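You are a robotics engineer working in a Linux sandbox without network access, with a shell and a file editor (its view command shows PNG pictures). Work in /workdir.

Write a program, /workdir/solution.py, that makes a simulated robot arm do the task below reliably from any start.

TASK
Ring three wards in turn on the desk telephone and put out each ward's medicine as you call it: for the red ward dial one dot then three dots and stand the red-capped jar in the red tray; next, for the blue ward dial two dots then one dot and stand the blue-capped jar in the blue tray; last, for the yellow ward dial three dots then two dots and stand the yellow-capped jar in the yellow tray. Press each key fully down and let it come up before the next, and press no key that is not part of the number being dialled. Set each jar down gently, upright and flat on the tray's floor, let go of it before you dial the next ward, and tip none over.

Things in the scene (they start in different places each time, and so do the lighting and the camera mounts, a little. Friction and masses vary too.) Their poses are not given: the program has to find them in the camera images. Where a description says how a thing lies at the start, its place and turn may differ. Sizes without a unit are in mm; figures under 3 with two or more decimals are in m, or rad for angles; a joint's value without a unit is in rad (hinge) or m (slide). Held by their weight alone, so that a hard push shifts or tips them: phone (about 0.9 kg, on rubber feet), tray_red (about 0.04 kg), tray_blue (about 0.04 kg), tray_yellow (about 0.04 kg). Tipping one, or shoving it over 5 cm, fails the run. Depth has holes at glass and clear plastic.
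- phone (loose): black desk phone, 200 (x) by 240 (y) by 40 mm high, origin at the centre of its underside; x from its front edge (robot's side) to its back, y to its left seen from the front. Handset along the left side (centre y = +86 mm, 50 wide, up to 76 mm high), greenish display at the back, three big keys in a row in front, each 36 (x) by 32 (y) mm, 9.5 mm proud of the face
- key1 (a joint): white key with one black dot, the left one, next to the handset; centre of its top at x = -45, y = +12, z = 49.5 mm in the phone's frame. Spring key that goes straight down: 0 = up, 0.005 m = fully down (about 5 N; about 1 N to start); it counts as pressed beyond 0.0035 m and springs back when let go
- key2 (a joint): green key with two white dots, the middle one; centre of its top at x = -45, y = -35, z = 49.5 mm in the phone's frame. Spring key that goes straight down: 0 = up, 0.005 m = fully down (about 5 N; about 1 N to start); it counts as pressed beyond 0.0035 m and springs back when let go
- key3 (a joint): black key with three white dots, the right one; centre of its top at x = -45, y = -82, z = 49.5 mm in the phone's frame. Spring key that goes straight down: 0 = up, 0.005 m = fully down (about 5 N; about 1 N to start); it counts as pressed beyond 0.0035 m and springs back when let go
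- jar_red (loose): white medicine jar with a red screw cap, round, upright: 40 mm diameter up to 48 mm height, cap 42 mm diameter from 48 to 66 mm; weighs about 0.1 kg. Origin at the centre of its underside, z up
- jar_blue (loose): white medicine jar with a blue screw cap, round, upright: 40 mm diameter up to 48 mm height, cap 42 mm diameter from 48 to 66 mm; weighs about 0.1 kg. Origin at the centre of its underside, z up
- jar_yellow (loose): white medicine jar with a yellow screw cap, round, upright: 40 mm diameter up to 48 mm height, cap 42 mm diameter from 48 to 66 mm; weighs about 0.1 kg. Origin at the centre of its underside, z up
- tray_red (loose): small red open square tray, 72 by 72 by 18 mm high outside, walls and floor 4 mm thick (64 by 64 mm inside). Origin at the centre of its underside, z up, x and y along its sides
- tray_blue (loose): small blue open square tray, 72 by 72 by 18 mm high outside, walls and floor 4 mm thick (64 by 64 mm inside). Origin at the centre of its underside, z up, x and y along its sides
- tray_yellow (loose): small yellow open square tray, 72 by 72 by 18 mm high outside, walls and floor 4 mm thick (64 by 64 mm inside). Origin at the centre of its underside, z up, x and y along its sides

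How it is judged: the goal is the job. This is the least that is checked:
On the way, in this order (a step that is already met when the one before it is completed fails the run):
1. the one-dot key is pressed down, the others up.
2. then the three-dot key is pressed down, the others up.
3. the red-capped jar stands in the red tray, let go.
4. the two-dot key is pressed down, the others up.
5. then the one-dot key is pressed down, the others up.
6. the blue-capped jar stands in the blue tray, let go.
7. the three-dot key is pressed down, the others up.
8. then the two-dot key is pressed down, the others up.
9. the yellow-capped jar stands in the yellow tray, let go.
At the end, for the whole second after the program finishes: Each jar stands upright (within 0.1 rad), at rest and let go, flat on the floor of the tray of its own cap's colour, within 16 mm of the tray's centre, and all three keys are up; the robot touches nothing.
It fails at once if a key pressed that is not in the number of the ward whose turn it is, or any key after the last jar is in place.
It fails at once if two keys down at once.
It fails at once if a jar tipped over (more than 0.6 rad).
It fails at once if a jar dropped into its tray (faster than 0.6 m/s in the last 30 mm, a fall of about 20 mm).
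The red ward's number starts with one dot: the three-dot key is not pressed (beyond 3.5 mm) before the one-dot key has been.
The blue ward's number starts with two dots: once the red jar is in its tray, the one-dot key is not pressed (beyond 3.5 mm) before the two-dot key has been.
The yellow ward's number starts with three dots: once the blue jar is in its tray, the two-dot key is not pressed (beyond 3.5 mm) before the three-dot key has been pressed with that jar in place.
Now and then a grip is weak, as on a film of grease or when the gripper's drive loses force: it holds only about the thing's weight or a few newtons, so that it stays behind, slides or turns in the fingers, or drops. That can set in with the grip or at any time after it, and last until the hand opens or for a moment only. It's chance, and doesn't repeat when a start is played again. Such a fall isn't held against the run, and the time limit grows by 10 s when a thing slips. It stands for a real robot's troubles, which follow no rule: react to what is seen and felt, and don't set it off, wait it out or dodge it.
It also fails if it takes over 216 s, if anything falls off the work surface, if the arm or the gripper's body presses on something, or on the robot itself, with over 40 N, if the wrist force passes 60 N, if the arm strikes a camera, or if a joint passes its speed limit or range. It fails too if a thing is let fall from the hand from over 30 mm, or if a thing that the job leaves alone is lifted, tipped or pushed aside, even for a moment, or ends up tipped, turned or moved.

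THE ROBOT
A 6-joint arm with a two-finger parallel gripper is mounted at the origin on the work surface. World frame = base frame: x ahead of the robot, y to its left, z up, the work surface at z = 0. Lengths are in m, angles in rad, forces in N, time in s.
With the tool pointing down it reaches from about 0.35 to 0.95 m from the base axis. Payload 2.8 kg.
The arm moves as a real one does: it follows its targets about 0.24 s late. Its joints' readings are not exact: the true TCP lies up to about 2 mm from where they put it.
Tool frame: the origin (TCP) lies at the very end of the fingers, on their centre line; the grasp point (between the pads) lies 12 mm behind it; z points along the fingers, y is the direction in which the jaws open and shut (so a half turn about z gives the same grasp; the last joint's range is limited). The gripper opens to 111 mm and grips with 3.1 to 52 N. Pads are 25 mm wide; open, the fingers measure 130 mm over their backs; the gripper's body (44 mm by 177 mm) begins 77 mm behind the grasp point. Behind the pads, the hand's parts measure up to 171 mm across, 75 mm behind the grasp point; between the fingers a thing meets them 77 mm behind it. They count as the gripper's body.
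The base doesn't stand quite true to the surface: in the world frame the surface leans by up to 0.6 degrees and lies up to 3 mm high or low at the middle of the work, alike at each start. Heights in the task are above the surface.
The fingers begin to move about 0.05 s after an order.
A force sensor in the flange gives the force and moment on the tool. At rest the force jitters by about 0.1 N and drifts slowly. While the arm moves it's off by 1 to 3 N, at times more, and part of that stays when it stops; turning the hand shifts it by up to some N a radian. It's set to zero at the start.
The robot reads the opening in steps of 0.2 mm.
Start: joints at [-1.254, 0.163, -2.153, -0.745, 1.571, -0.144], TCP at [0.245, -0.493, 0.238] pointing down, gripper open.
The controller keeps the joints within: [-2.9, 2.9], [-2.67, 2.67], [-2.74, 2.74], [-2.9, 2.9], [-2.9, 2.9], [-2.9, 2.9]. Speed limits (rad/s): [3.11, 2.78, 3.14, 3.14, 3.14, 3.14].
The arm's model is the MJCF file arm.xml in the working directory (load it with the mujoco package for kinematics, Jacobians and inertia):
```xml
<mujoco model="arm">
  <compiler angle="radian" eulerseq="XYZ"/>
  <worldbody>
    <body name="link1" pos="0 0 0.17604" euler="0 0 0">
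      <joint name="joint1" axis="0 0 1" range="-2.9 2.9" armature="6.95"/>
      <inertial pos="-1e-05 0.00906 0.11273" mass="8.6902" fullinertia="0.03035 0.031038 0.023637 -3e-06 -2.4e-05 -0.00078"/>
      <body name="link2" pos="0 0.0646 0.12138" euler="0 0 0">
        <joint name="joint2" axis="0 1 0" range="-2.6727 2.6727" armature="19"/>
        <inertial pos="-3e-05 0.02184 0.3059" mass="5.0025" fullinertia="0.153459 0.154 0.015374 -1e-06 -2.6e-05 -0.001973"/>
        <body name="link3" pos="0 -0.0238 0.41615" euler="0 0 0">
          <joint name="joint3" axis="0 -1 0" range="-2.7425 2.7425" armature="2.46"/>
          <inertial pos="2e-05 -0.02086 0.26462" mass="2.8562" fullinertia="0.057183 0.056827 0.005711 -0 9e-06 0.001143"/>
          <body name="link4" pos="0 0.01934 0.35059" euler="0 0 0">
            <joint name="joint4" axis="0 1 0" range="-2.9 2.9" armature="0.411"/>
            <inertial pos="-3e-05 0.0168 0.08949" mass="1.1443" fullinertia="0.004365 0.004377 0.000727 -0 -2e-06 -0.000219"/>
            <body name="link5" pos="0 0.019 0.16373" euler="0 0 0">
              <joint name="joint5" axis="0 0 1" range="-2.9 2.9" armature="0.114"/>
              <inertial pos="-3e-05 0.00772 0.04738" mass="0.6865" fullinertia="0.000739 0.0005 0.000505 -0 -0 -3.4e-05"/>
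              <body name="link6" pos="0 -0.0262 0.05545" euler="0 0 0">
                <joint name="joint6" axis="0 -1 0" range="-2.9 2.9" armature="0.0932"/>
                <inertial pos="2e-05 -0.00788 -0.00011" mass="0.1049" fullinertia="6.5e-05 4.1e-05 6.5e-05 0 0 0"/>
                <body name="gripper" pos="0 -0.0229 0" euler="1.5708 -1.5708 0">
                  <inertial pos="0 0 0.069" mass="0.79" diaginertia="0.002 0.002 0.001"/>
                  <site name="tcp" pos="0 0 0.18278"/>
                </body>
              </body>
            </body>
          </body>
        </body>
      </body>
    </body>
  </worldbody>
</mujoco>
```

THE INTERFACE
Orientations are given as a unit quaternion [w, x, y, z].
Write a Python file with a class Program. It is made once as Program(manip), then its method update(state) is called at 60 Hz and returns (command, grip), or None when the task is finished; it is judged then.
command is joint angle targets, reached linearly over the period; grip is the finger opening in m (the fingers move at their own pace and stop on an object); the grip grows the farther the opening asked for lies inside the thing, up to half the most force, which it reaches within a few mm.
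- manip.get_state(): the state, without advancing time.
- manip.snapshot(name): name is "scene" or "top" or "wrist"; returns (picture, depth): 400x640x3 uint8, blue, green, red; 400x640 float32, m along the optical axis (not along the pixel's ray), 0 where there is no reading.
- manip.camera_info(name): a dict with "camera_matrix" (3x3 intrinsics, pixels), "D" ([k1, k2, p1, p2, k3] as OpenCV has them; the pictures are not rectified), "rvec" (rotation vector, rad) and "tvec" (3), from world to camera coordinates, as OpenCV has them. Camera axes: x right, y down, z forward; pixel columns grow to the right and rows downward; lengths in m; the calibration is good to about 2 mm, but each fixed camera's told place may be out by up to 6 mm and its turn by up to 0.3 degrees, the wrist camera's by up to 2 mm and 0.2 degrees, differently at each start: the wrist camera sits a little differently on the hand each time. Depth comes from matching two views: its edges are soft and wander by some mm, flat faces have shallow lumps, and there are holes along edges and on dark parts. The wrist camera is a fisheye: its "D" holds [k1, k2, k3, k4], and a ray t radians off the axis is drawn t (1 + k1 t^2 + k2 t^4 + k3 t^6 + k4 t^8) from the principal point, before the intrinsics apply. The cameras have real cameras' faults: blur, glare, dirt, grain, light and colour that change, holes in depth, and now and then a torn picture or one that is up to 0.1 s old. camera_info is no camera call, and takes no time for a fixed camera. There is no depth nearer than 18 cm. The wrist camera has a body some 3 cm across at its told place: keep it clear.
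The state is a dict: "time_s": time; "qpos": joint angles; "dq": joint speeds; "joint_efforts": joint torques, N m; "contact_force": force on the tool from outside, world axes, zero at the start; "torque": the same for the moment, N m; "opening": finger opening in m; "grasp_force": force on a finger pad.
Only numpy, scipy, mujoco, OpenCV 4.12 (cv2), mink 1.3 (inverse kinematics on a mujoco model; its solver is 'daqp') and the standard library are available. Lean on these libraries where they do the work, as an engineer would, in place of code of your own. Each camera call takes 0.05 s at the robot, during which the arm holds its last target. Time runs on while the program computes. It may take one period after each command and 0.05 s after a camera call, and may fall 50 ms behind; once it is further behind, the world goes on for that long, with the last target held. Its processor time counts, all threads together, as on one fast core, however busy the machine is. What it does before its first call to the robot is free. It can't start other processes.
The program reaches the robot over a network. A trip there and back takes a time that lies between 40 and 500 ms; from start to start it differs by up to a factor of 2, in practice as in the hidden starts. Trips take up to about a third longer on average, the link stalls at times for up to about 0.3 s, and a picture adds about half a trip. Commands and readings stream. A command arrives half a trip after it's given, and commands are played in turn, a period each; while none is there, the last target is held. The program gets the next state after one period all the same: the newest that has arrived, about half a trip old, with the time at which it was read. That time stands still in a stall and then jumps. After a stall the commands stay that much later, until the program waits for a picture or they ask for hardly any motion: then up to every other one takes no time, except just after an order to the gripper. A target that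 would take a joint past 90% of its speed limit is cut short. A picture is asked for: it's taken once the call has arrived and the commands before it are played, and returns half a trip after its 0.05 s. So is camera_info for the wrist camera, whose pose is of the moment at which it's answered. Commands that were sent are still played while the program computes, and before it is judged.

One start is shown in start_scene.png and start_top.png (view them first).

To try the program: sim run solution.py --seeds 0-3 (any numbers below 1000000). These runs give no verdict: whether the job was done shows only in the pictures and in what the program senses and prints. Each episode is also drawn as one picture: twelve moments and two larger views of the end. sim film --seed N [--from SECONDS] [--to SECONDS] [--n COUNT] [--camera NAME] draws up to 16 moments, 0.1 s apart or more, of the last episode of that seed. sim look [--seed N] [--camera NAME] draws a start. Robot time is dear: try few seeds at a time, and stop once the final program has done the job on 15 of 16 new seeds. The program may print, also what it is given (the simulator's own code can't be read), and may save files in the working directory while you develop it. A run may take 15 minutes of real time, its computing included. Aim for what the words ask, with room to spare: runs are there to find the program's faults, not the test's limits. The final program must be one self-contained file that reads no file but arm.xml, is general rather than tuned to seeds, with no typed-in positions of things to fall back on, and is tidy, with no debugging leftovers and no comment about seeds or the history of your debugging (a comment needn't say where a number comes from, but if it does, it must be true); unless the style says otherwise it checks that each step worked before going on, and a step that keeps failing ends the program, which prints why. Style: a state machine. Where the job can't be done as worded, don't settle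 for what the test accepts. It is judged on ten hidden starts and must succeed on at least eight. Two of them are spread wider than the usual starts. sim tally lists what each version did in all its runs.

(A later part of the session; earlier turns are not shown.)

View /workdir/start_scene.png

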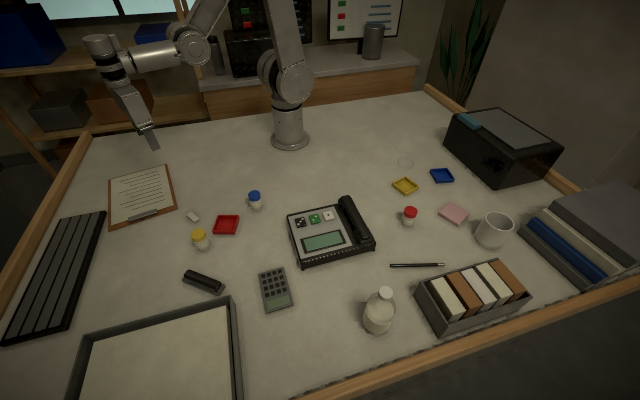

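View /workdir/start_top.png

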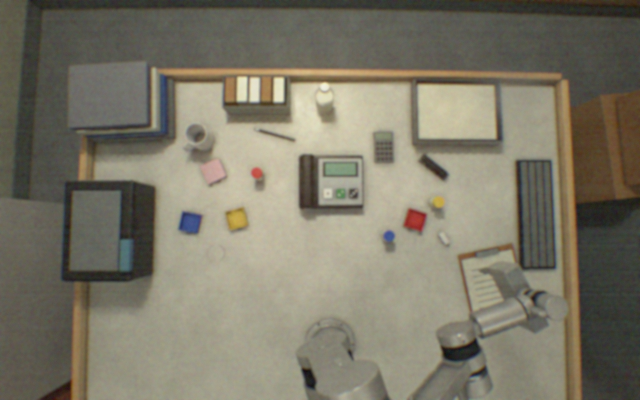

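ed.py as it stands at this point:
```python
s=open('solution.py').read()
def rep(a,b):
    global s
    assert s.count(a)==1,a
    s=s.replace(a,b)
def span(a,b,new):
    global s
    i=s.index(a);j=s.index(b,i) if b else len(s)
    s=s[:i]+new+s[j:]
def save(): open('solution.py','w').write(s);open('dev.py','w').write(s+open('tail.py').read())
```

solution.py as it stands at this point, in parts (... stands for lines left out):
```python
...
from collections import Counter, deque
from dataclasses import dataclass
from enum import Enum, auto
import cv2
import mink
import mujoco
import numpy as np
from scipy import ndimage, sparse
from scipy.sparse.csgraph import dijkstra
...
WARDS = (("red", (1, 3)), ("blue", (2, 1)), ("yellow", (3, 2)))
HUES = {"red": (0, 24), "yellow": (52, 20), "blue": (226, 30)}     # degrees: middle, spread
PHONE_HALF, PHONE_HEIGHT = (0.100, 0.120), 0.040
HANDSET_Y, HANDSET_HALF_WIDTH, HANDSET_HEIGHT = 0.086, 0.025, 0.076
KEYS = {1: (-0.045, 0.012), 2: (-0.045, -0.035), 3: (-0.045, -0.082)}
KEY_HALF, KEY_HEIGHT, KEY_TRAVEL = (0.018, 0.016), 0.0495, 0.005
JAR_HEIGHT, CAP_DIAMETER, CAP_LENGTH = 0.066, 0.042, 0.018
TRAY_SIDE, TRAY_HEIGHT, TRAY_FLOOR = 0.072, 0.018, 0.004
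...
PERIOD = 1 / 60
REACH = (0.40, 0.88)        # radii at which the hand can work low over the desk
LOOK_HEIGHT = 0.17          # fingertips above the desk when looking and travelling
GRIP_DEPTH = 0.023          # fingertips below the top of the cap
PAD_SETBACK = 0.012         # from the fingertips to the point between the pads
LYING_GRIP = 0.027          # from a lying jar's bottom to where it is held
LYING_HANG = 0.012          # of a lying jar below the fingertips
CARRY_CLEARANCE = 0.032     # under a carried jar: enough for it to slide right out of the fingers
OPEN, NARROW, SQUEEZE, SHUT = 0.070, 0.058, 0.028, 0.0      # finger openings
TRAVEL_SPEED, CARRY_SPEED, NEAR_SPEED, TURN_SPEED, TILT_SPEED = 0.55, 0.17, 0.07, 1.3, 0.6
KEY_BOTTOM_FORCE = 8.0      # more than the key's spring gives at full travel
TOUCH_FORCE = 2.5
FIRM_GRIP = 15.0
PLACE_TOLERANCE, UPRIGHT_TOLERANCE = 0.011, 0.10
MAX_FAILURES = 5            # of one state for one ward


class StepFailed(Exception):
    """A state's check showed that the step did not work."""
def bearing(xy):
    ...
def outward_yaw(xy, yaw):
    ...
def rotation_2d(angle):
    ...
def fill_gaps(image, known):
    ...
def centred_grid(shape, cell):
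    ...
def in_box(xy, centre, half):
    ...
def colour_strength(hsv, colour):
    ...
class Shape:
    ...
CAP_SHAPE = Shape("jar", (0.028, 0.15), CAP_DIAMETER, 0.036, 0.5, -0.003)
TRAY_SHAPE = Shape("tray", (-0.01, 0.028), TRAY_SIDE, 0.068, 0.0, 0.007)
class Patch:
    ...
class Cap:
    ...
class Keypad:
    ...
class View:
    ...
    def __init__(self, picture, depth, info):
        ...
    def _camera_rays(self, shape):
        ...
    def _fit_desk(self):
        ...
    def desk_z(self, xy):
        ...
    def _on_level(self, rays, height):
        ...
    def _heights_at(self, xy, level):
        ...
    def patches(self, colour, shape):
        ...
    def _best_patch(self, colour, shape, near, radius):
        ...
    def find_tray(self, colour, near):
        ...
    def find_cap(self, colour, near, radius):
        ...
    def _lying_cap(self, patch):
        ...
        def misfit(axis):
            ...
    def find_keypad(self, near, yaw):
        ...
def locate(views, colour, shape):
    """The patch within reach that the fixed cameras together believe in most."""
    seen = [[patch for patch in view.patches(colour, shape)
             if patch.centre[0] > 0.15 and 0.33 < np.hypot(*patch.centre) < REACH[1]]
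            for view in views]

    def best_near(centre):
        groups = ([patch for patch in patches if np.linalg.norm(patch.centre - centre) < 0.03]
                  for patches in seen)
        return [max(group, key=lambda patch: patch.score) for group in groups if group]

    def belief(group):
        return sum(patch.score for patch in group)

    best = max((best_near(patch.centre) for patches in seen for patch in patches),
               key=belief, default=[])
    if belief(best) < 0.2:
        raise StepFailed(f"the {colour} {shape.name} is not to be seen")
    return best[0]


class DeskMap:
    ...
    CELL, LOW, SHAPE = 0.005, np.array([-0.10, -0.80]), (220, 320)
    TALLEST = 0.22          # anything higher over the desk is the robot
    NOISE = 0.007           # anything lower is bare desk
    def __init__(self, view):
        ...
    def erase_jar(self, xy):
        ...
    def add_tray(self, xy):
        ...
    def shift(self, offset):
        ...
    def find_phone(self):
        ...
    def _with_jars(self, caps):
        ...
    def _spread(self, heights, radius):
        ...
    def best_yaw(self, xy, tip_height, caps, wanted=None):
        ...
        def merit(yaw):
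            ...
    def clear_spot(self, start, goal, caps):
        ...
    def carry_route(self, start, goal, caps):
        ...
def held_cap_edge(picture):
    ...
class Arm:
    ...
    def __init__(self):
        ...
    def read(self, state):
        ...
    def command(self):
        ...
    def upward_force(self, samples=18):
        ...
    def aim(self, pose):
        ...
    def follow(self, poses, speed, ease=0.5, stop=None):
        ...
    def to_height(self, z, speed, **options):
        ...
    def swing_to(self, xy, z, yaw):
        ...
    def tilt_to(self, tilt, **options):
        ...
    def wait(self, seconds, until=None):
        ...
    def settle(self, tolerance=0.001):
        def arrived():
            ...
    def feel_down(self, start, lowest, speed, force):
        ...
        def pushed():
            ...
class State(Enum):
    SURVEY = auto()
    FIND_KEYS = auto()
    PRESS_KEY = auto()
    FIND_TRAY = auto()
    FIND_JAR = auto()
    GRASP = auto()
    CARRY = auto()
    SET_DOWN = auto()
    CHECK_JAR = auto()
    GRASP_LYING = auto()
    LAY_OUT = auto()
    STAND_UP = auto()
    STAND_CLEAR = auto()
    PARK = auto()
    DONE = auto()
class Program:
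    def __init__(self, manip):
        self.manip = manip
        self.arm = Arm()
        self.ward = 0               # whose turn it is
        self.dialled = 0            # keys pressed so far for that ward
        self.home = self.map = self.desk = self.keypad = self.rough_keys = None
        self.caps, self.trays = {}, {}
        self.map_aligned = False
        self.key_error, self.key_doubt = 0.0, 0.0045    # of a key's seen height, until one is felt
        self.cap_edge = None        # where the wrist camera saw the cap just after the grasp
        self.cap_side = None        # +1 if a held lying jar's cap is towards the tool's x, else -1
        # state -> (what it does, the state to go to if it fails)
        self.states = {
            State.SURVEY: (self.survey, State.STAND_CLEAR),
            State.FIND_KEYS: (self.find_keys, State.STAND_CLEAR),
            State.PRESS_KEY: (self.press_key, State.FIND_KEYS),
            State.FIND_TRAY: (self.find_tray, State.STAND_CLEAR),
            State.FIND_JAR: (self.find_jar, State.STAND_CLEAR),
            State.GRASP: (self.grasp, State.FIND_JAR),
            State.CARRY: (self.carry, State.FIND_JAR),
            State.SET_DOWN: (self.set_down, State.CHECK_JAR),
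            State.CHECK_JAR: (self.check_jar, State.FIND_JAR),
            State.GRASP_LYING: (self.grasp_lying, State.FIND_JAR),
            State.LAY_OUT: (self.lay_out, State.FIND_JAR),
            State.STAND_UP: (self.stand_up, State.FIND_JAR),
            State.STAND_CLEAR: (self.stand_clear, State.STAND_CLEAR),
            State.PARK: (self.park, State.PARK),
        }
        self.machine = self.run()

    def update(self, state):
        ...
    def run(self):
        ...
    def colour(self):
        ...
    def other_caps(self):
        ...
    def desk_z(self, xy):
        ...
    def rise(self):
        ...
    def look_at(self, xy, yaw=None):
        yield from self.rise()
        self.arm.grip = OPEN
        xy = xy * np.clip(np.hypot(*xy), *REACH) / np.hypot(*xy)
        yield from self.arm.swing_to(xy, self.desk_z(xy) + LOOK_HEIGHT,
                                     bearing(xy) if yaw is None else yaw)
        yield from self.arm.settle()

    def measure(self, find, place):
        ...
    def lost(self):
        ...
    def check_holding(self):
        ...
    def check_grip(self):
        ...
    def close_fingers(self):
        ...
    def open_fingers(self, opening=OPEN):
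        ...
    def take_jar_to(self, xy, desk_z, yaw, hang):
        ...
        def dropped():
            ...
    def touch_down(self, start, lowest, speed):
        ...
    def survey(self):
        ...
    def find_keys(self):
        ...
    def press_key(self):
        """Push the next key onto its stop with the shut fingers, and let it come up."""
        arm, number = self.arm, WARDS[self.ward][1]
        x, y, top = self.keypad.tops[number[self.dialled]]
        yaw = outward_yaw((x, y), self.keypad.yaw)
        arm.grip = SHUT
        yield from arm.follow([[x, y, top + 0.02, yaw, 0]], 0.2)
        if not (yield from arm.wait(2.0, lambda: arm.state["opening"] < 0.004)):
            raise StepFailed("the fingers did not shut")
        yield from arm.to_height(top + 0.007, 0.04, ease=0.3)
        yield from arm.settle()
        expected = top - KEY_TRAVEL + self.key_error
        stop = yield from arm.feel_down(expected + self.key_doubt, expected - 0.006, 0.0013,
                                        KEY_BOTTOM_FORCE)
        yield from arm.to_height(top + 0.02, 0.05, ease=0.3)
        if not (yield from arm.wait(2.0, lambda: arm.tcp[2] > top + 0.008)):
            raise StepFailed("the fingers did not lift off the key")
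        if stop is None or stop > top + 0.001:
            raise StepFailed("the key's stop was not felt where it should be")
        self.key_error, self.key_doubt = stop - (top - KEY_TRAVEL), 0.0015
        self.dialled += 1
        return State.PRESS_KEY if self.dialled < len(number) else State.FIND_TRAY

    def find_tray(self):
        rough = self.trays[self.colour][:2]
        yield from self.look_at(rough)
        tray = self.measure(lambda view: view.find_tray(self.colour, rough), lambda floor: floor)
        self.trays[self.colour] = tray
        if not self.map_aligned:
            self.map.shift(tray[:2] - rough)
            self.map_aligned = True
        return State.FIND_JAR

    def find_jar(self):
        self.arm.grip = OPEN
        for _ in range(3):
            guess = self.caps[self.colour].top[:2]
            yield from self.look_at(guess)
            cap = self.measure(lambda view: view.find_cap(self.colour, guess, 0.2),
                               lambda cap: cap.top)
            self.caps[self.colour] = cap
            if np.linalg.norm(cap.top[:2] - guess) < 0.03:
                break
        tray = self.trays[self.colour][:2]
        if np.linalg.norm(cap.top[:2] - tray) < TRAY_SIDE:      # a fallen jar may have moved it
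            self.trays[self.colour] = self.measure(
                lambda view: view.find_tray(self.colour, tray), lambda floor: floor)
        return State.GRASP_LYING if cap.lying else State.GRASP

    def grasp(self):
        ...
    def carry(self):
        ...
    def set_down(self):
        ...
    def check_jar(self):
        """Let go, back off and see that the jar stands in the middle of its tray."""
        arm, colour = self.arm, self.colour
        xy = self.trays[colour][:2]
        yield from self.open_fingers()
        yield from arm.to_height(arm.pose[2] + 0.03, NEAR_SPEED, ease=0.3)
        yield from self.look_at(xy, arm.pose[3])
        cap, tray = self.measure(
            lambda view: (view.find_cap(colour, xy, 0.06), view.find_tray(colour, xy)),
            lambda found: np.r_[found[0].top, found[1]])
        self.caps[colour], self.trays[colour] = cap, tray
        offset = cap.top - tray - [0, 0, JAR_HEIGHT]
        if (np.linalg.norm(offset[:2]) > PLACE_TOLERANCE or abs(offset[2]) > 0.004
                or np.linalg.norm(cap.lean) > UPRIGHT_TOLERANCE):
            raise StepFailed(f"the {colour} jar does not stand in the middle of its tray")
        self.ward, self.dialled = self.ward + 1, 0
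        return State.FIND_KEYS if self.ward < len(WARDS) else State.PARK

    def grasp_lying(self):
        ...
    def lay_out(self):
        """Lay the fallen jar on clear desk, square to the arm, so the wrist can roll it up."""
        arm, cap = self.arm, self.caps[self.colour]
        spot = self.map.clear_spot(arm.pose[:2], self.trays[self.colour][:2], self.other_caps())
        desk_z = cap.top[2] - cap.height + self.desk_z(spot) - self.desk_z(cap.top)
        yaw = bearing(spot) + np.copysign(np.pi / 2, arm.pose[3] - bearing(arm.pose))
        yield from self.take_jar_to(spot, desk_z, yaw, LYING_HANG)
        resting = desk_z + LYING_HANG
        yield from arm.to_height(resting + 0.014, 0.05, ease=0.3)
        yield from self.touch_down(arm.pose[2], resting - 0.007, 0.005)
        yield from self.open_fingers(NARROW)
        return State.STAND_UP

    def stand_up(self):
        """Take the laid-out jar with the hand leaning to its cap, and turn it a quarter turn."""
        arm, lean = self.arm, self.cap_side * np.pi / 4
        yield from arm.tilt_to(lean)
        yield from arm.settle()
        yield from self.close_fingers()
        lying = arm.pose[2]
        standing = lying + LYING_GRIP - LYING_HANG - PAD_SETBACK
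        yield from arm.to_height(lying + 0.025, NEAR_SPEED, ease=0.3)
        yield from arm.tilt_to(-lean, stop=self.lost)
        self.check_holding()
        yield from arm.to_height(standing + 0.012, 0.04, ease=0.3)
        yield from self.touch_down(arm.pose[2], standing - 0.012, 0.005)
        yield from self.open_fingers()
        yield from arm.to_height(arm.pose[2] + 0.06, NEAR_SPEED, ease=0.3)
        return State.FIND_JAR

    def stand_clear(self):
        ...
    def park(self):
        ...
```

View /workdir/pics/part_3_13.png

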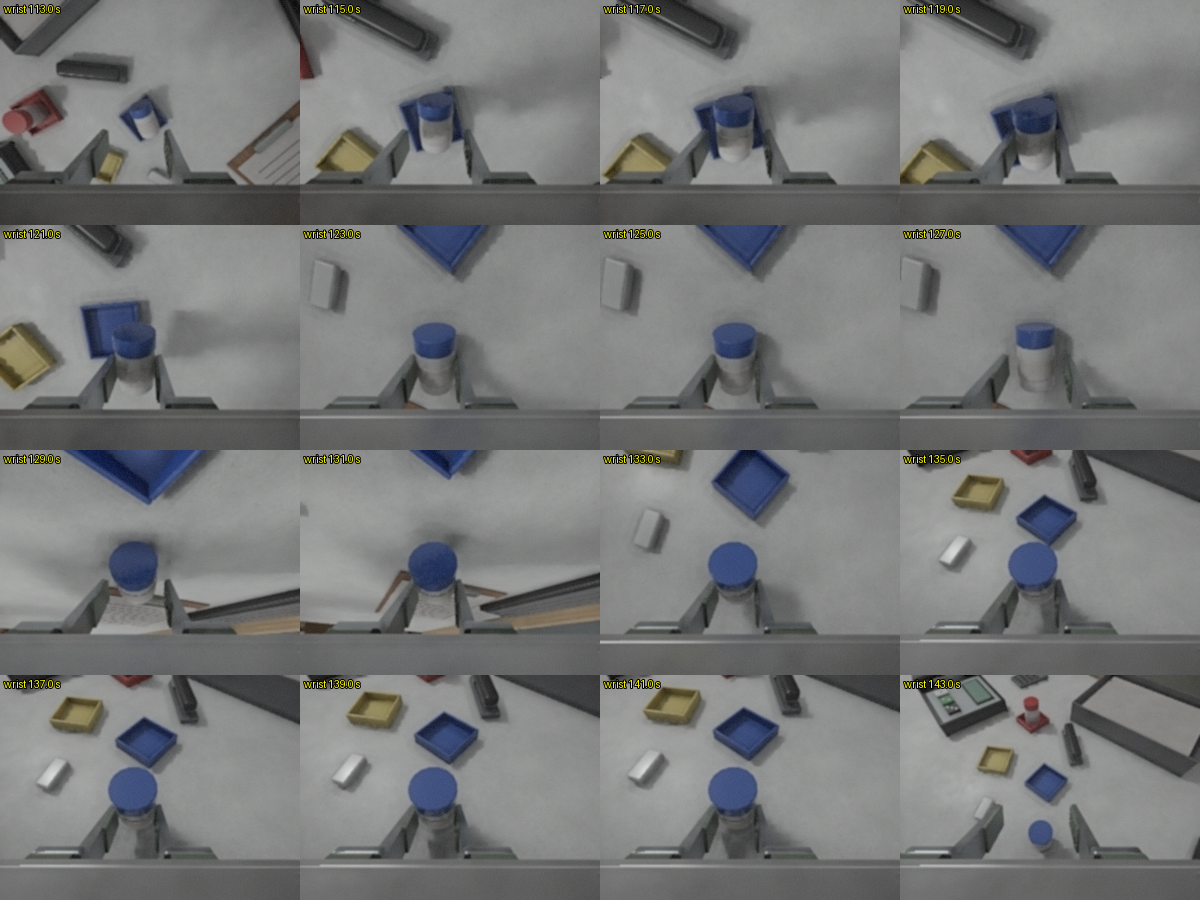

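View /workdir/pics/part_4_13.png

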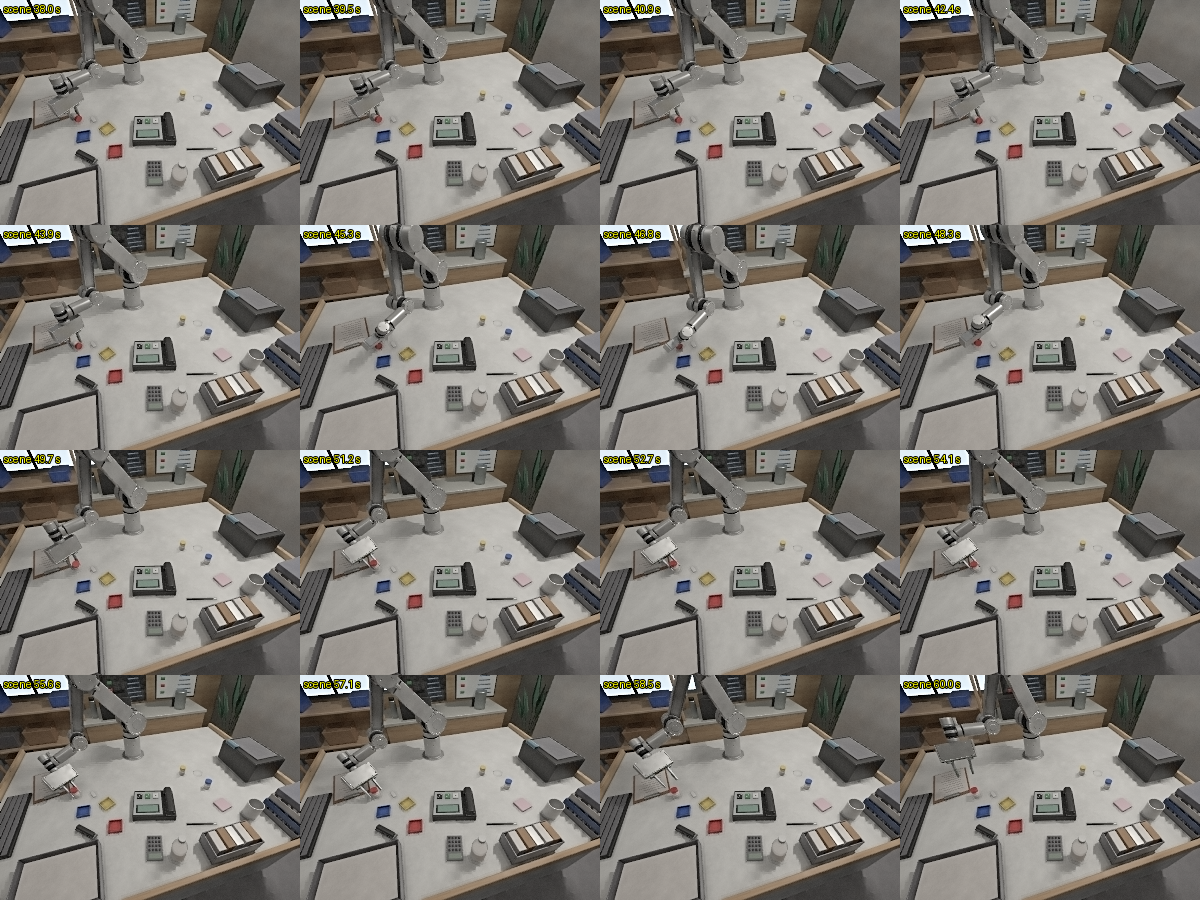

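```bash
cd /workdir; python3 - <<'E'
from ed import *
rep('''        yield from self.open_fingers(NARROW)
''','''        yield from self.open_fingers(NARROW)
        if arm.pose[2] > resting + 0.004:       # it was held aslant and has now dropped flat
            yield from arm.to_height(resting + 0.002, 0.03, ease=0.2)
''')
rep('''        yield from arm.to_height(arm.pose[2] + 0.06, NEAR_SPEED, ease=0.3)
        return State.FIND_JAR''','''        yield from arm.to_height(arm.pose[2] + 0.06, NEAR_SPEED, ease=0.3)
        return State.FIND_TRAY''')
rep('standing + 0.012, 0.04, ease=0.3)','standing + 0.009, 0.04, ease=0.3)')
rep('''        self.arm.grip = OPEN
        for _ in range(3):''','''        yield from self.open_fingers()
        for _ in range(3):''')
rep('''        tray = self.trays[self.colour][:2]
        if np.linalg''','''        if cap.lying:
            return State.GRASP_LYING
        tray = self.trays[self.colour][:2]
        if np.linalg''')
rep('State.GRASP_LYING if cap.lying else State.GRASP','State.GRASP')
rep('''            self.map.shift(tray[:2] - rough)
''','''            offset = np.clip(tray[:2] - rough, -0.012, 0.012)
            self.map.shift(offset)
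            for colour, _ in WARDS[self.ward:]:
                self.caps[colour].top[:2] += offset
''')
rep('''        if stop is None or stop > top + 0.001:
''','''        if stop is None or stop > expected + self.key_doubt + 0.001:
            self.key_error, self.key_doubt = 0.0, SEEN_DOUBT
''')
rep('''stop - (top - KEY_TRAVEL), 0.0015''','''stop - (top - KEY_TRAVEL), FELT_DOUBT''')
rep('''0.0, 0.0045    # of a key's seen height, until one is felt''','''0.0, SEEN_DOUBT    # felt less seen height of the keys''')
rep('TOUCH_FORCE = 2.5\n','''SEEN_DOUBT, FELT_DOUBT = 0.0045, 0.0015     # in a key's height, before and after a first press
TOUCH_FORCE = 2.5
''')
rep('''    return best[0]
''','''    return best[0] if best[0].score > 0.2 else max(best, key=lambda patch: patch.score)
''')
rep('''    """The patch within reach that the fixed cameras together believe in most."""''','''    """The patch within reach that the views together believe in most; the first view leads."""''')
save()
E
cat solution.py; awk 'length>100' solution.py
```

```text
"""Ring three wards on the desk telephone and stand each ward's jar in its tray.

The top camera finds everything roughly and gives a height map of the desk; the wrist camera
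measures each thing just before it is handled. Key presses and set-downs are ended by force.
Program is the state machine: each state is a generator that yields once per control period and
returns the next state, or raises StepFailed.
"""
from collections import Counter, deque
from dataclasses import dataclass
from enum import Enum, auto

import cv2
import mink
import mujoco
import numpy as np
from scipy import ndimage, sparse
from scipy.sparse.csgraph import dijkstra

cv2.setNumThreads(1)

# The job and its things (m, rad).
WARDS = (("red", (1, 3)), ("blue", (2, 1)), ("yellow", (3, 2)))
HUES = {"red": (0, 24), "yellow": (52, 20), "blue": (226, 30)}     # degrees: middle, spread
PHONE_HALF, PHONE_HEIGHT = (0.100, 0.120), 0.040
HANDSET_Y, HANDSET_HALF_WIDTH, HANDSET_HEIGHT = 0.086, 0.025, 0.076
KEYS = {1: (-0.045, 0.012), 2: (-0.045, -0.035), 3: (-0.045, -0.082)}
KEY_HALF, KEY_HEIGHT, KEY_TRAVEL = (0.018, 0.016), 0.0495, 0.005
JAR_HEIGHT, CAP_DIAMETER, CAP_LENGTH = 0.066, 0.042, 0.018
TRAY_SIDE, TRAY_HEIGHT, TRAY_FLOOR = 0.072, 0.018, 0.004

# How the arm goes about it (m, rad, s, N).
PERIOD = 1 / 60
REACH = (0.40, 0.88)        # radii at which the hand can work low over the desk
LOOK_HEIGHT = 0.17          # fingertips above the desk when looking and travelling
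GRIP_DEPTH = 0.023          # fingertips below the top of the cap
PAD_SETBACK = 0.012         # from the fingertips to the point between the pads
LYING_GRIP = 0.027          # from a lying jar's bottom to where it is held
LYING_HANG = 0.012          # of a lying jar below the fingertips
CARRY_CLEARANCE = 0.032     # under a carried jar: enough for it to slide right out of the fingers
OPEN, NARROW, SQUEEZE, SHUT = 0.070, 0.058, 0.028, 0.0      # finger openings
TRAVEL_SPEED, CARRY_SPEED, NEAR_SPEED, TURN_SPEED, TILT_SPEED = 0.55, 0.17, 0.07, 1.3, 0.6
KEY_BOTTOM_FORCE = 8.0      # more than the key's spring gives at full travel
SEEN_DOUBT, FELT_DOUBT = 0.0045, 0.0015     # in a key's height, before and after a first press
TOUCH_FORCE = 2.5
FIRM_GRIP = 15.0
PLACE_TOLERANCE, UPRIGHT_TOLERANCE = 0.011, 0.10
MAX_FAILURES = 5            # of one state for one ward


class StepFailed(Exception):
    """A state's check showed that the step did not work."""


def bearing(xy):
    return np.arctan2(xy[1], xy[0])


def outward_yaw(xy, yaw):
    """Of a yaw and its opposite, which give the same grasp, the one facing away from the base."""
    return bearing(xy) + (yaw - bearing(xy) + np.pi / 2) % np.pi - np.pi / 2


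def rotation_2d(angle):
    c, s = np.cos(angle), np.sin(angle)
    return np.array([[c, -s], [s, c]])


def fill_gaps(image, known):
    """Give each unknown cell the value of the nearest known one."""
    nearest = ndimage.distance_transform_edt(~known, return_distances=False, return_indices=True)
    return image[tuple(nearest)]


def centred_grid(shape, cell):
    """The xy offset of each cell of a grid from the grid's middle."""
    return (np.moveaxis(np.indices(shape), 0, -1) - (np.array(shape) - 1) / 2) * cell


def in_box(xy, centre, half):
    return np.all(np.abs(xy - centre) <= half, axis=-1)


# ------------------------------------------------------------------------------------- seeing

def colour_strength(hsv, colour):
    """Saturation where the hue is the colour's, zero elsewhere."""
    hue, spread = HUES[colour]
    matches = np.abs((hsv[..., 0] - hue + 180) % 360 - 180) < spread
    return hsv[..., 1] * (matches & (hsv[..., 2] > 0.06))


@dataclass
class Shape:
    name: str
    heights: tuple          # between which its coloured part lies above the desk
    length: float           # of its outline seen from above
    width: float
    narrow_credit: float    # what an outline of the right length but too narrow still counts for
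    outline_rise: float     # of the outline's level over the patch's median height


CAP_SHAPE = Shape("jar", (0.028, 0.15), CAP_DIAMETER, 0.036, 0.5, -0.003)
TRAY_SHAPE = Shape("tray", (-0.01, 0.028), TRAY_SIDE, 0.068, 0.0, 0.007)


@dataclass
class Patch:
    score: float
    centre: np.ndarray
    height: float
    width: float
    across: np.ndarray      # the direction of the outline's shorter side
    pixels: tuple


@dataclass
class Cap:
    top: np.ndarray         # the middle of the cap's upper side
    height: float           # of the top, above the desk
    lean: np.ndarray        # horizontal part of the jar's axis, from bottom to cap
    lying: bool = False


@dataclass
class Keypad:
    yaw: float
    tops: dict              # number of dots -> centre of the key's top


class View:
    """One picture with its depth, in world coordinates and with colours relative to the desk."""

    _ray_tables = {}

    def __init__(self, picture, depth, info):
        self.matrix, self.distortion, self.rvec, self.tvec = (
            np.array(info[key], float) for key in ("camera_matrix", "D", "rvec", "tvec"))
        self.lens = cv2.fisheye if len(self.distortion) == 4 else cv2
        rotation = cv2.Rodrigues(self.rvec)[0]
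        self.origin = -rotation.T @ self.tvec
        self.rays = self._camera_rays(depth.shape) @ rotation
        self.valid = depth > 0
        self.points = self.origin + self.rays * depth[..., None]
        self.plane = self._fit_desk()
        self.height = fill_gaps(self.points[..., 2] - self.desk_z(self.points[..., :2]), self.valid)
        white = np.median(picture[np.abs(self.height) < 0.004][::7], axis=0)
        balanced = cv2.GaussianBlur(picture, (3, 3), 0) / np.maximum(white, 1)
        self.hsv = cv2.cvtColor(balanced.astype(np.float32), cv2.COLOR_BGR2HSV)

    def _camera_rays(self, shape):
        key = self.matrix.tobytes()
        if key not in self._ray_tables:
            pixels = np.indices(shape, float)[::-1].reshape(2, -1).T.copy()
            flat = self.lens.undistortPoints(pixels[:, None], self.matrix, self.distortion)
            self._ray_tables[key] = np.dstack([flat.reshape(*shape, 2), np.ones(shape)])
        return self._ray_tables[key]

    def _fit_desk(self):
        points = self.points[self.valid][::11]
        points = points[(np.abs(points[:, 2]) < 0.025) & (points[:, 0] > 0.1)
                        & (np.hypot(points[:, 0], points[:, 1]) < 0.95)]
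        if len(points) < 300:
            raise StepFailed("the picture shows too little of the desk")
        terms = np.c_[points[:, :2], np.ones(len(points))]
        plane = np.array([0, 0, np.median(points[:, 2])])
        for band in (0.010, 0.006, 0.004, 0.003):
            near = np.abs(terms @ plane - points[:, 2]) < band
            plane = np.linalg.lstsq(terms[near], points[near, 2], rcond=None)[0]
        return plane

    def desk_z(self, xy):
        return xy @ self.plane[:2] + self.plane[2]

    def _on_level(self, rays, height):
        """Where rays meet the level at a height above the desk."""
        normal = np.r_[-self.plane[:2], 1]
        reach = (self.plane[2] + height - self.origin @ normal) / (rays @ normal)
        return (self.origin + rays * reach[:, None])[:, :2]

    def _heights_at(self, xy, level):
        """The heights seen towards a grid of places on a level above the desk."""
        points = np.dstack([xy, self.desk_z(xy) + level]).reshape(-1, 1, 3)
        pixels = self.lens.projectPoints(points, self.rvec, self.tvec, self.matrix,
                                         self.distortion)[0].reshape(xy.shape)
        return cv2.remap(self.height.astype(np.float32), pixels.astype(np.float32), None,
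                         cv2.INTER_LINEAR, borderMode=cv2.BORDER_REPLICATE)

    def patches(self, colour, shape):
        """All patches of a colour that could be a thing of this shape, at several thresholds."""
        strength = colour_strength(self.hsv, colour)
        allowed = (self.height > shape.heights[0]) & (self.height < shape.heights[1])
        found = []
        for threshold in (0.1, 0.14, 0.2, 0.27, 0.35, 0.45, 0.56, 0.68):
            mask = (allowed & (strength > threshold)).astype(np.uint8)
            _, labels, stats, _ = cv2.connectedComponentsWithStats(mask)
            for label in np.flatnonzero(stats[1:, cv2.CC_STAT_AREA] >= 20) + 1:
                left, top, width, rows, _ = stats[label]
                row, column = np.nonzero(labels[top:top + rows, left:left + width] == label)
                pixels = (row + top, column + left)
                if self.valid[pixels].mean() < 0.2:
                    continue
                height = np.median(self.height[pixels])
                xy = self._on_level(self.rays[pixels], height + shape.outline_rise)
                centre, sides, degrees = cv2.minAreaRect((1000 * xy).astype(np.float32))
                centre, (short, long) = np.array(centre) / 1000, np.sort(sides) / 1000
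                blur = 0.004 + 0.008 * np.linalg.norm(self.origin - np.r_[centre, height])
                misfits = np.array([long - shape.length, max(shape.width - short, 0)]) / blur
                length_fit, width_fit = np.exp(-0.5 * misfits ** 2)
                if short > 0.012:
                    width_fit = max(width_fit, shape.narrow_credit)
                score = np.median(strength[pixels]) * length_fit * width_fit
                if score > 0.05:
                    across = rotation_2d(np.radians(degrees))[:, np.argmin(sides)]
                    found.append(Patch(score, centre, height, short, across, pixels))
        return found

    def _best_patch(self, colour, shape, near, radius):
        close = [patch for patch in self.patches(colour, shape)
                 if patch.score > 0.12 and np.linalg.norm(patch.centre - near) < radius]
        if not close:
            raise StepFailed(f"the {colour} {shape.name} is not to be seen")
        return max(close, key=lambda patch: patch.score)

    def find_tray(self, colour, near):
        """The centre of the tray's floor."""
        centre = self._best_patch(colour, TRAY_SHAPE, near, 0.06).centre
        return np.r_[centre, self.desk_z(centre) + TRAY_FLOOR]

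    def find_cap(self, colour, near, radius):
        patch = self._best_patch(colour, CAP_SHAPE, near, radius)
        raised = patch.height - JAR_HEIGHT
        if raised < -0.011 or (patch.width < 0.032 and not -0.004 < raised < 0.008):
            return self._lying_cap(patch)
        points = self.points[patch.pixels][self.valid[patch.pixels]]
        offsets = points[:, :2] - patch.centre
        middle = np.linalg.norm(offsets, axis=1) < 0.3 * CAP_DIAMETER
        if middle.sum() < 50:
            raise StepFailed(f"the {colour} cap gives no depth")
        fit = np.linalg.lstsq(np.c_[offsets[middle], np.ones(middle.sum())], points[middle, 2],
                              rcond=None)[0]
        return Cap(np.r_[patch.centre, fit[2]], fit[2] - self.desk_z(patch.centre),
                   self.plane[:2] - fit[:2])

    def _lying_cap(self, patch):
        """A cap seen from its side: the jar's body lies on the side where the depth is round."""
        height = np.percentile(self.height[patch.pixels], 85)
        body = centred_grid((9, 9), 0.004) - [JAR_HEIGHT / 2, 0]
        profile = height - CAP_DIAMETER / 2 + np.sqrt((CAP_DIAMETER / 2) ** 2 - body[..., 1] ** 2)

        def misfit(axis):
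            places = patch.centre + body @ rotation_2d(bearing(axis)).T
            return np.mean(np.abs(self._heights_at(places, height) - profile))

        axis = min(patch.across, -patch.across, key=misfit)
        return Cap(np.r_[patch.centre, self.desk_z(patch.centre) + height], height, axis, True)

    def find_keypad(self, near, yaw):
        """Match the three raised keys to the depth, close to a guess of the middle key."""
        cell, face = 0.001, PHONE_HEIGHT
        places = near + centred_grid((131, 231), cell) @ rotation_2d(yaw).T
        relief = np.clip(self._heights_at(places, KEY_HEIGHT), face, KEY_HEIGHT)
        offsets = centred_grid((65, 149), cell)
        spots = {dots: np.subtract(xy, KEYS[2]) for dots, xy in KEYS.items()}
        matches = []
        for turn in np.radians(np.arange(-10, 10.5)):
            local = offsets @ rotation_2d(turn)
            template = sum(in_box(local, spot, KEY_HALF) for spot in spots.values())
            scores = cv2.matchTemplate(relief, template.astype(np.float32), cv2.TM_CCOEFF_NORMED)
            _, score, _, (column, row) = cv2.minMaxLoc(scores)
            matches.append((score, turn, row + 32, column + 74))
        score, turn, row, column = max(matches)
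        if score < 0.65:
            raise StepFailed("the three keys are not to be seen")
        axes = rotation_2d(yaw + turn)
        tops = {}
        for dots, spot in spots.items():
            xy = places[row, column] + axes @ spot
            patch = xy + centred_grid((24, 20), cell) @ axes.T
            height = np.median(self._heights_at(patch, KEY_HEIGHT))
            if abs(height - KEY_HEIGHT) > 0.004:
                raise StepFailed(f"key {dots} is not up")
            tops[dots] = np.r_[xy, self.desk_z(xy) + height]
        return Keypad(yaw + turn, tops)


def locate(views, colour, shape):
    """The patch within reach that the views together believe in most; the first view leads."""
    seen = [[patch for patch in view.patches(colour, shape)
             if patch.centre[0] > 0.15 and 0.33 < np.hypot(*patch.centre) < REACH[1]]
            for view in views]

    def best_near(centre):
        groups = ([patch for patch in patches if np.linalg.norm(patch.centre - centre) < 0.03]
                  for patches in seen)
        return [max(group, key=lambda patch: patch.score) for group in groups if group]

    def belief(group):
        return sum(patch.score for patch in group)

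    best = max((best_near(patch.centre) for patches in seen for patch in patches),
               key=belief, default=[])
    if belief(best) < 0.2:
        raise StepFailed(f"the {colour} {shape.name} is not to be seen")
    return best[0] if best[0].score > 0.2 else max(best, key=lambda patch: patch.score)


class DeskMap:
    """Heights above the desk from the top camera, with the jars kept apart as they move."""

    CELL, LOW, SHAPE = 0.005, np.array([-0.10, -0.80]), (220, 320)
    TALLEST = 0.22          # anything higher over the desk is the robot
    NOISE = 0.007           # anything lower is bare desk

    def __init__(self, view):
        self.places = self.LOW + np.moveaxis(np.indices(self.SHAPE), 0, -1) * self.CELL
        self.camera = view.origin
        keep = view.valid & ~ndimage.binary_dilation(view.height > self.TALLEST, iterations=6)
        cells = np.round((view.points[keep][:, :2] - self.LOW) / self.CELL).astype(int)
        inside = np.all((cells >= 0) & (cells < self.SHAPE), axis=1)
        grid = np.full(self.SHAPE, -1.0)
        np.maximum.at(grid, tuple(cells[inside].T), view.height[keep][inside])
        known = grid > -1
< truncated lines 323-607 >
...     try:
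            next(self.machine)
        except StopIteration:
            return None
        return self.arm.command()

    def run(self):
        self.home = self.arm.pose.copy()
        failures = Counter()
        state = State.SURVEY
        while state is not State.DONE:
            action, on_failure = self.states[state]
            try:
                state = yield from action()
            except StepFailed as reason:
                print(f"{self.arm.state['time_s']:.1f} s: {state.name} failed: {reason}")
                failures[state, self.ward] += 1
                if failures[state, self.ward] >= MAX_FAILURES:
                    print(f"Giving up: {state.name} keeps failing.")
                    return
                state = on_failure
        print("All three wards are rung and their jars stand in their trays.")

    # Helpers

    @property
    def colour(self):
        return WARDS[self.ward][0]

    def other_caps(self):
        return [cap for colour, cap in self.caps.items() if colour != self.colour]

    def desk_z(self, xy):
        return xy[:2] @ self.desk[:2] + self.desk[2]

    def rise(self):
        z = self.desk_z(self.arm.pose) + LOOK_HEIGHT
        if self.arm.pose[2] < z - 0.02:
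            yield from self.arm.to_height(z, 0.15, ease=0.4)

    def look_at(self, xy, yaw=None):
        yield from self.rise()
        self.arm.grip = OPEN
        xy = xy * np.clip(np.hypot(*xy), *REACH) / np.hypot(*xy)
        yield from self.arm.swing_to(xy, self.desk_z(xy) + LOOK_HEIGHT,
                                     bearing(xy) if yaw is None else yaw)
        yield from self.arm.settle()

    def measure(self, find, place):
        """Apply find to wrist pictures until two agree on the place of what it finds."""
        info = self.manip.camera_info("wrist")
        places, reason = [], StepFailed("the wrist camera's pictures disagree")
        for _ in range(5):
            try:
                view = View(*self.manip.snapshot("wrist"), info)
                found = find(view)
            except StepFailed as failure:
                reason = failure
                continue
            if any(np.linalg.norm(place(found) - earlier) < 0.003 for earlier in places):
                return found
            places.append(place(found))
        raise reason

    def lost(self):
        return abs(self.arm.state["opening"] - CAP_DIAMETER) > 0.006

    def check_holding(self):
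        if self.lost():
            raise StepFailed(f"the {self.colour} jar slipped from the fingers")

    def check_grip(self):
        if self.lost():
            raise StepFailed(f"the fingers did not close on the {self.colour} jar")
        if self.arm.state["grasp_force"] < FIRM_GRIP:
            raise StepFailed(f"the grip on the {self.colour} jar is weak")

    def close_fingers(self):
        arm = self.arm
        arm.grip = SQUEEZE
        yield from arm.wait(1.5, lambda: arm.state["grasp_force"] > FIRM_GRIP and not self.lost())
        yield from arm.wait(0.2)
        self.check_grip()

    def open_fingers(self, opening=OPEN):
        arm = self.arm
        arm.grip = opening
        if not (yield from arm.wait(2.0, lambda: arm.state["opening"] > opening - 0.004)):
            raise StepFailed("the fingers did not open")

    def take_jar_to(self, xy, desk_z, yaw, hang):
        """Carry the held jar low and over open desk, noting where it is in case it drops."""
        arm, cap = self.arm, self.caps[self.colour]
        route, least = self.map.carry_route(arm.pose[:2], xy, self.other_caps())
        zs = np.linspace(cap.top[2] - cap.height, desk_z, len(route)) + least
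        zs += CARRY_CLEARANCE + hang
        yaws = np.linspace(arm.pose[3], yaw, len(route))

        def dropped():
            cap.top[:2] = arm.tcp[:2]
            return self.lost()

        yield from arm.to_height(max(zs[0], arm.pose[2] + 0.02), NEAR_SPEED, stop=dropped)
        self.check_holding()
        yield from arm.follow(np.c_[route, zs, yaws, np.zeros(len(zs))], CARRY_SPEED, stop=dropped)
        self.check_holding()
        yield from arm.settle(0.002)
        dropped()
        self.check_holding()

    def touch_down(self, start, lowest, speed):
        """Lower the held jar until what is under it takes its weight."""
        yield from self.arm.settle()
        self.check_holding()
        touch = yield from self.arm.feel_down(start, lowest, speed, TOUCH_FORCE)
        if touch is None:
            raise StepFailed(f"the {self.colour} jar was not felt to touch down")
        yield from self.arm.to_height(touch + 0.0003, 0.02, ease=0.1)

    # States

    def survey(self):
        """Map the desk and find the phone, the jars and the trays roughly."""
        yield from self.arm.settle()
        views = [View(*self.manip.snapshot(name), self.manip.camera_info(name))
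                 for name in ("top", "scene")]
        self.desk, self.map, self.map_aligned = views[0].plane, DeskMap(views[0]), False
        for colour, _ in WARDS[self.ward:]:
            cap, tray = locate(views, colour, CAP_SHAPE), locate(views, colour, TRAY_SHAPE)
            self.caps[colour] = Cap(np.r_[cap.centre, self.desk_z(cap.centre) + cap.height],
                                    cap.height, np.zeros(2))
            self.trays[colour] = np.r_[tray.centre, self.desk_z(tray.centre) + TRAY_FLOOR]
            self.map.erase_jar(cap.centre)
            self.map.add_tray(tray.centre)
        self.rough_keys = self.map.find_phone()
        return State.FIND_KEYS if self.dialled < len(WARDS[self.ward][1]) else State.FIND_TRAY

    def find_keys(self):
        xy, yaw = self.rough_keys
        yield from self.look_at(xy, outward_yaw(xy, yaw))
        self.keypad = self.measure(lambda view: view.find_keypad(xy, yaw),
                                   lambda keypad: keypad.tops[1])
        return State.PRESS_KEY

    def press_key(self):
        """Push the next key onto its stop with the shut fingers, and let it come up."""
        arm, number = self.arm, WARDS[self.ward][1]
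        x, y, top = self.keypad.tops[number[self.dialled]]
        yaw = outward_yaw((x, y), self.keypad.yaw)
        arm.grip = SHUT
        yield from arm.follow([[x, y, top + 0.02, yaw, 0]], 0.2)
        if not (yield from arm.wait(2.0, lambda: arm.state["opening"] < 0.004)):
            raise StepFailed("the fingers did not shut")
        yield from arm.to_height(top + 0.007, 0.04, ease=0.3)
        yield from arm.settle()
        expected = top - KEY_TRAVEL + self.key_error
        stop = yield from arm.feel_down(expected + self.key_doubt, expected - 0.006, 0.0013,
                                        KEY_BOTTOM_FORCE)
        yield from arm.to_height(top + 0.02, 0.05, ease=0.3)
        if not (yield from arm.wait(2.0, lambda: arm.tcp[2] > top + 0.008)):
            raise StepFailed("the fingers did not lift off the key")
        if stop is None or stop > expected + self.key_doubt + 0.001:
            self.key_error, self.key_doubt = 0.0, SEEN_DOUBT
            raise StepFailed("the key's stop was not felt where it should be")
        self.key_error, self.key_doubt = stop - (top - KEY_TRAVEL), FELT_DOUBT
        self.dialled += 1
        return State.PRESS_KEY if self.dialled < len(number) else State.FIND_TRAY

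    def find_tray(self):
        rough = self.trays[self.colour][:2]
        yield from self.look_at(rough)
        tray = self.measure(lambda view: view.find_tray(self.colour, rough), lambda floor: floor)
        self.trays[self.colour] = tray
        if not self.map_aligned:
            offset = np.clip(tray[:2] - rough, -0.012, 0.012)
            self.map.shift(offset)
            for colour, _ in WARDS[self.ward:]:
                self.caps[colour].top[:2] += offset
            self.map_aligned = True
        return State.FIND_JAR

    def find_jar(self):
        yield from self.open_fingers()
        for _ in range(3):
            guess = self.caps[self.colour].top[:2]
            yield from self.look_at(guess)
            cap = self.measure(lambda view: view.find_cap(self.colour, guess, 0.2),
                               lambda cap: cap.top)
            self.caps[self.colour] = cap
            if np.linalg.norm(cap.top[:2] - guess) < 0.03:
                break
        if cap.lying:
            return State.GRASP_LYING
        tray = self.trays[self.colour][:2]
        if np.linalg.norm(cap.top[:2] - tray) < TRAY_SIDE:      # a fallen jar may have moved it
            self.trays[self.colour] = self.measure(
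                lambda view: view.find_tray(self.colour, tray), lambda floor: floor)
        return State.GRASP

    def grasp(self):
        arm, cap = self.arm, self.caps[self.colour]
        x, y, top = cap.top
        # Jaws that shut along a leaning jar's lean set it straight.
        leaning = np.linalg.norm(cap.lean) > UPRIGHT_TOLERANCE
        yaw = self.map.best_yaw(cap.top[:2], cap.height - GRIP_DEPTH, self.other_caps(),
                                bearing(cap.lean) + np.pi / 2 if leaning else None)
        yield from arm.follow([[x, y, top + 0.07, yaw, 0], [x, y, top + 0.02, yaw, 0]], 0.15)
        yield from arm.settle(0.003)
        yield from arm.to_height(top - GRIP_DEPTH, NEAR_SPEED)
        yield from arm.settle()
        yield from self.close_fingers()
        self.cap_edge = held_cap_edge(self.manip.snapshot("wrist")[0])
        yield
        self.check_grip()
        return State.CARRY

    def carry(self):
        tray, hang = self.trays[self.colour], JAR_HEIGHT - GRIP_DEPTH
        yaw = self.map.best_yaw(tray[:2], TRAY_FLOOR + hang, self.other_caps())
        yield from self.take_jar_to(tray[:2], tray[2] - TRAY_FLOOR, yaw, hang)
        return State.SET_DOWN

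    def set_down(self):
        arm = self.arm
        standing = self.trays[self.colour][2] + JAR_HEIGHT - GRIP_DEPTH
        # Creep past the height at which emptied fingers would land on the cap of a fallen jar.
        for margin, speed in ((0.004, NEAR_SPEED), (-0.004, 0.006)):
            yield from arm.to_height(standing + GRIP_DEPTH + margin, speed, ease=0.2, stop=self.lost)
            self.check_holding()
        edge = held_cap_edge(self.manip.snapshot("wrist")[0])
        yield
        self.check_holding()
        if abs(edge - self.cap_edge) <= 3:
            yield from arm.to_height(standing + 0.006, 0.04, ease=0.3)
            yield from self.touch_down(standing + 0.002, standing - 0.006, 0.002)
        else:
            print(f"The {self.colour} jar has slid in the fingers: feeling all the way down.")
            yield from self.touch_down(arm.pose[2], standing - 0.006, 0.003)
        return State.CHECK_JAR

    def check_jar(self):
        """Let go, back off and see that the jar stands in the middle of its tray."""
        arm, colour = self.arm, self.colour
        xy = self.trays[colour][:2]
        yield from self.open_fingers()
        yield from arm.to_height(arm.pose[2] + 0.03, NEAR_SPEED, ease=0.3)
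        yield from self.look_at(xy, arm.pose[3])
        cap, tray = self.measure(
            lambda view: (view.find_cap(colour, xy, 0.06), view.find_tray(colour, xy)),
            lambda found: np.r_[found[0].top, found[1]])
        self.caps[colour], self.trays[colour] = cap, tray
        offset = cap.top - tray - [0, 0, JAR_HEIGHT]
        if (np.linalg.norm(offset[:2]) > PLACE_TOLERANCE or abs(offset[2]) > 0.004
                or np.linalg.norm(cap.lean) > UPRIGHT_TOLERANCE):
            raise StepFailed(f"the {colour} jar does not stand in the middle of its tray")
        self.ward, self.dialled = self.ward + 1, 0
        return State.FIND_KEYS if self.ward < len(WARDS) else State.PARK

    def grasp_lying(self):
        """Take a fallen jar from above, across its body."""
        arm, cap = self.arm, self.caps[self.colour]
        x, y = cap.top[:2] - cap.lean * (JAR_HEIGHT - CAP_LENGTH / 2 - LYING_GRIP)
        top, yaw = cap.top[2], outward_yaw((x, y), bearing(cap.lean))
        self.cap_side = np.sign(np.cos(yaw - bearing(cap.lean)))
        arm.grip = NARROW
        yield from arm.follow([[x, y, top + 0.07, yaw, 0], [x, y, top + 0.006, yaw, 0]], 0.15)
        yield from arm.settle(0.002)
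        blocked = yield from arm.feel_down(arm.pose[2], top - CAP_DIAMETER + LYING_HANG, 0.015, 4.0)
        if blocked is not None:
            yield from arm.to_height(blocked + 0.001, 0.02, ease=0.1)
            if blocked > top - CAP_DIAMETER / 2:
                raise StepFailed(f"the fingers find no room beside the {self.colour} jar")
        yield from self.close_fingers()
        return State.LAY_OUT

    def lay_out(self):
        """Lay the fallen jar on clear desk, square to the arm, so the wrist can roll it up."""
        arm, cap = self.arm, self.caps[self.colour]
        spot = self.map.clear_spot(arm.pose[:2], self.trays[self.colour][:2], self.other_caps())
        desk_z = cap.top[2] - cap.height + self.desk_z(spot) - self.desk_z(cap.top)
        yaw = bearing(spot) + np.copysign(np.pi / 2, arm.pose[3] - bearing(arm.pose))
        yield from self.take_jar_to(spot, desk_z, yaw, LYING_HANG)
        resting = desk_z + LYING_HANG
        yield from arm.to_height(resting + 0.014, 0.05, ease=0.3)
        yield from self.touch_down(arm.pose[2], resting - 0.007, 0.005)
        yield from self.open_fingers(NARROW)
        if arm.pose[2] > resting + 0.004:       # it was held aslant and has now dropped flat
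            yield from arm.to_height(resting + 0.002, 0.03, ease=0.2)
        return State.STAND_UP

    def stand_up(self):
        """Take the laid-out jar with the hand leaning to its cap, and turn it a quarter turn."""
        arm, lean = self.arm, self.cap_side * np.pi / 4
        yield from arm.tilt_to(lean)
        yield from arm.settle()
        yield from self.close_fingers()
        lying = arm.pose[2]
        standing = lying + LYING_GRIP - LYING_HANG - PAD_SETBACK
        yield from arm.to_height(lying + 0.025, NEAR_SPEED, ease=0.3)
        yield from arm.tilt_to(-lean, stop=self.lost)
        self.check_holding()
        yield from arm.to_height(standing + 0.009, 0.04, ease=0.3)
        yield from self.touch_down(arm.pose[2], standing - 0.012, 0.005)
        yield from self.open_fingers()
        yield from arm.to_height(arm.pose[2] + 0.06, NEAR_SPEED, ease=0.3)
        return State.FIND_TRAY

    def stand_clear(self):
        """Get out of the top camera's way."""
        if self.desk is not None:
            yield from self.rise()
        yield from self.arm.swing_to(self.home[:2], *self.home[2:4])
        return State.SURVEY

    def park(self):
        yield from self.arm.settle()
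        return State.DONE
                 for angle in np.radians(np.arange(-80, 81, 5)) for radius in (0.46, 0.52, 0.58, 0.64)]
        # Close to the base, where the elbow meets its limit, the hand leans rather than falls short.
            yield from arm.to_height(standing + GRIP_DEPTH + margin, speed, ease=0.2, stop=self.lost)
```

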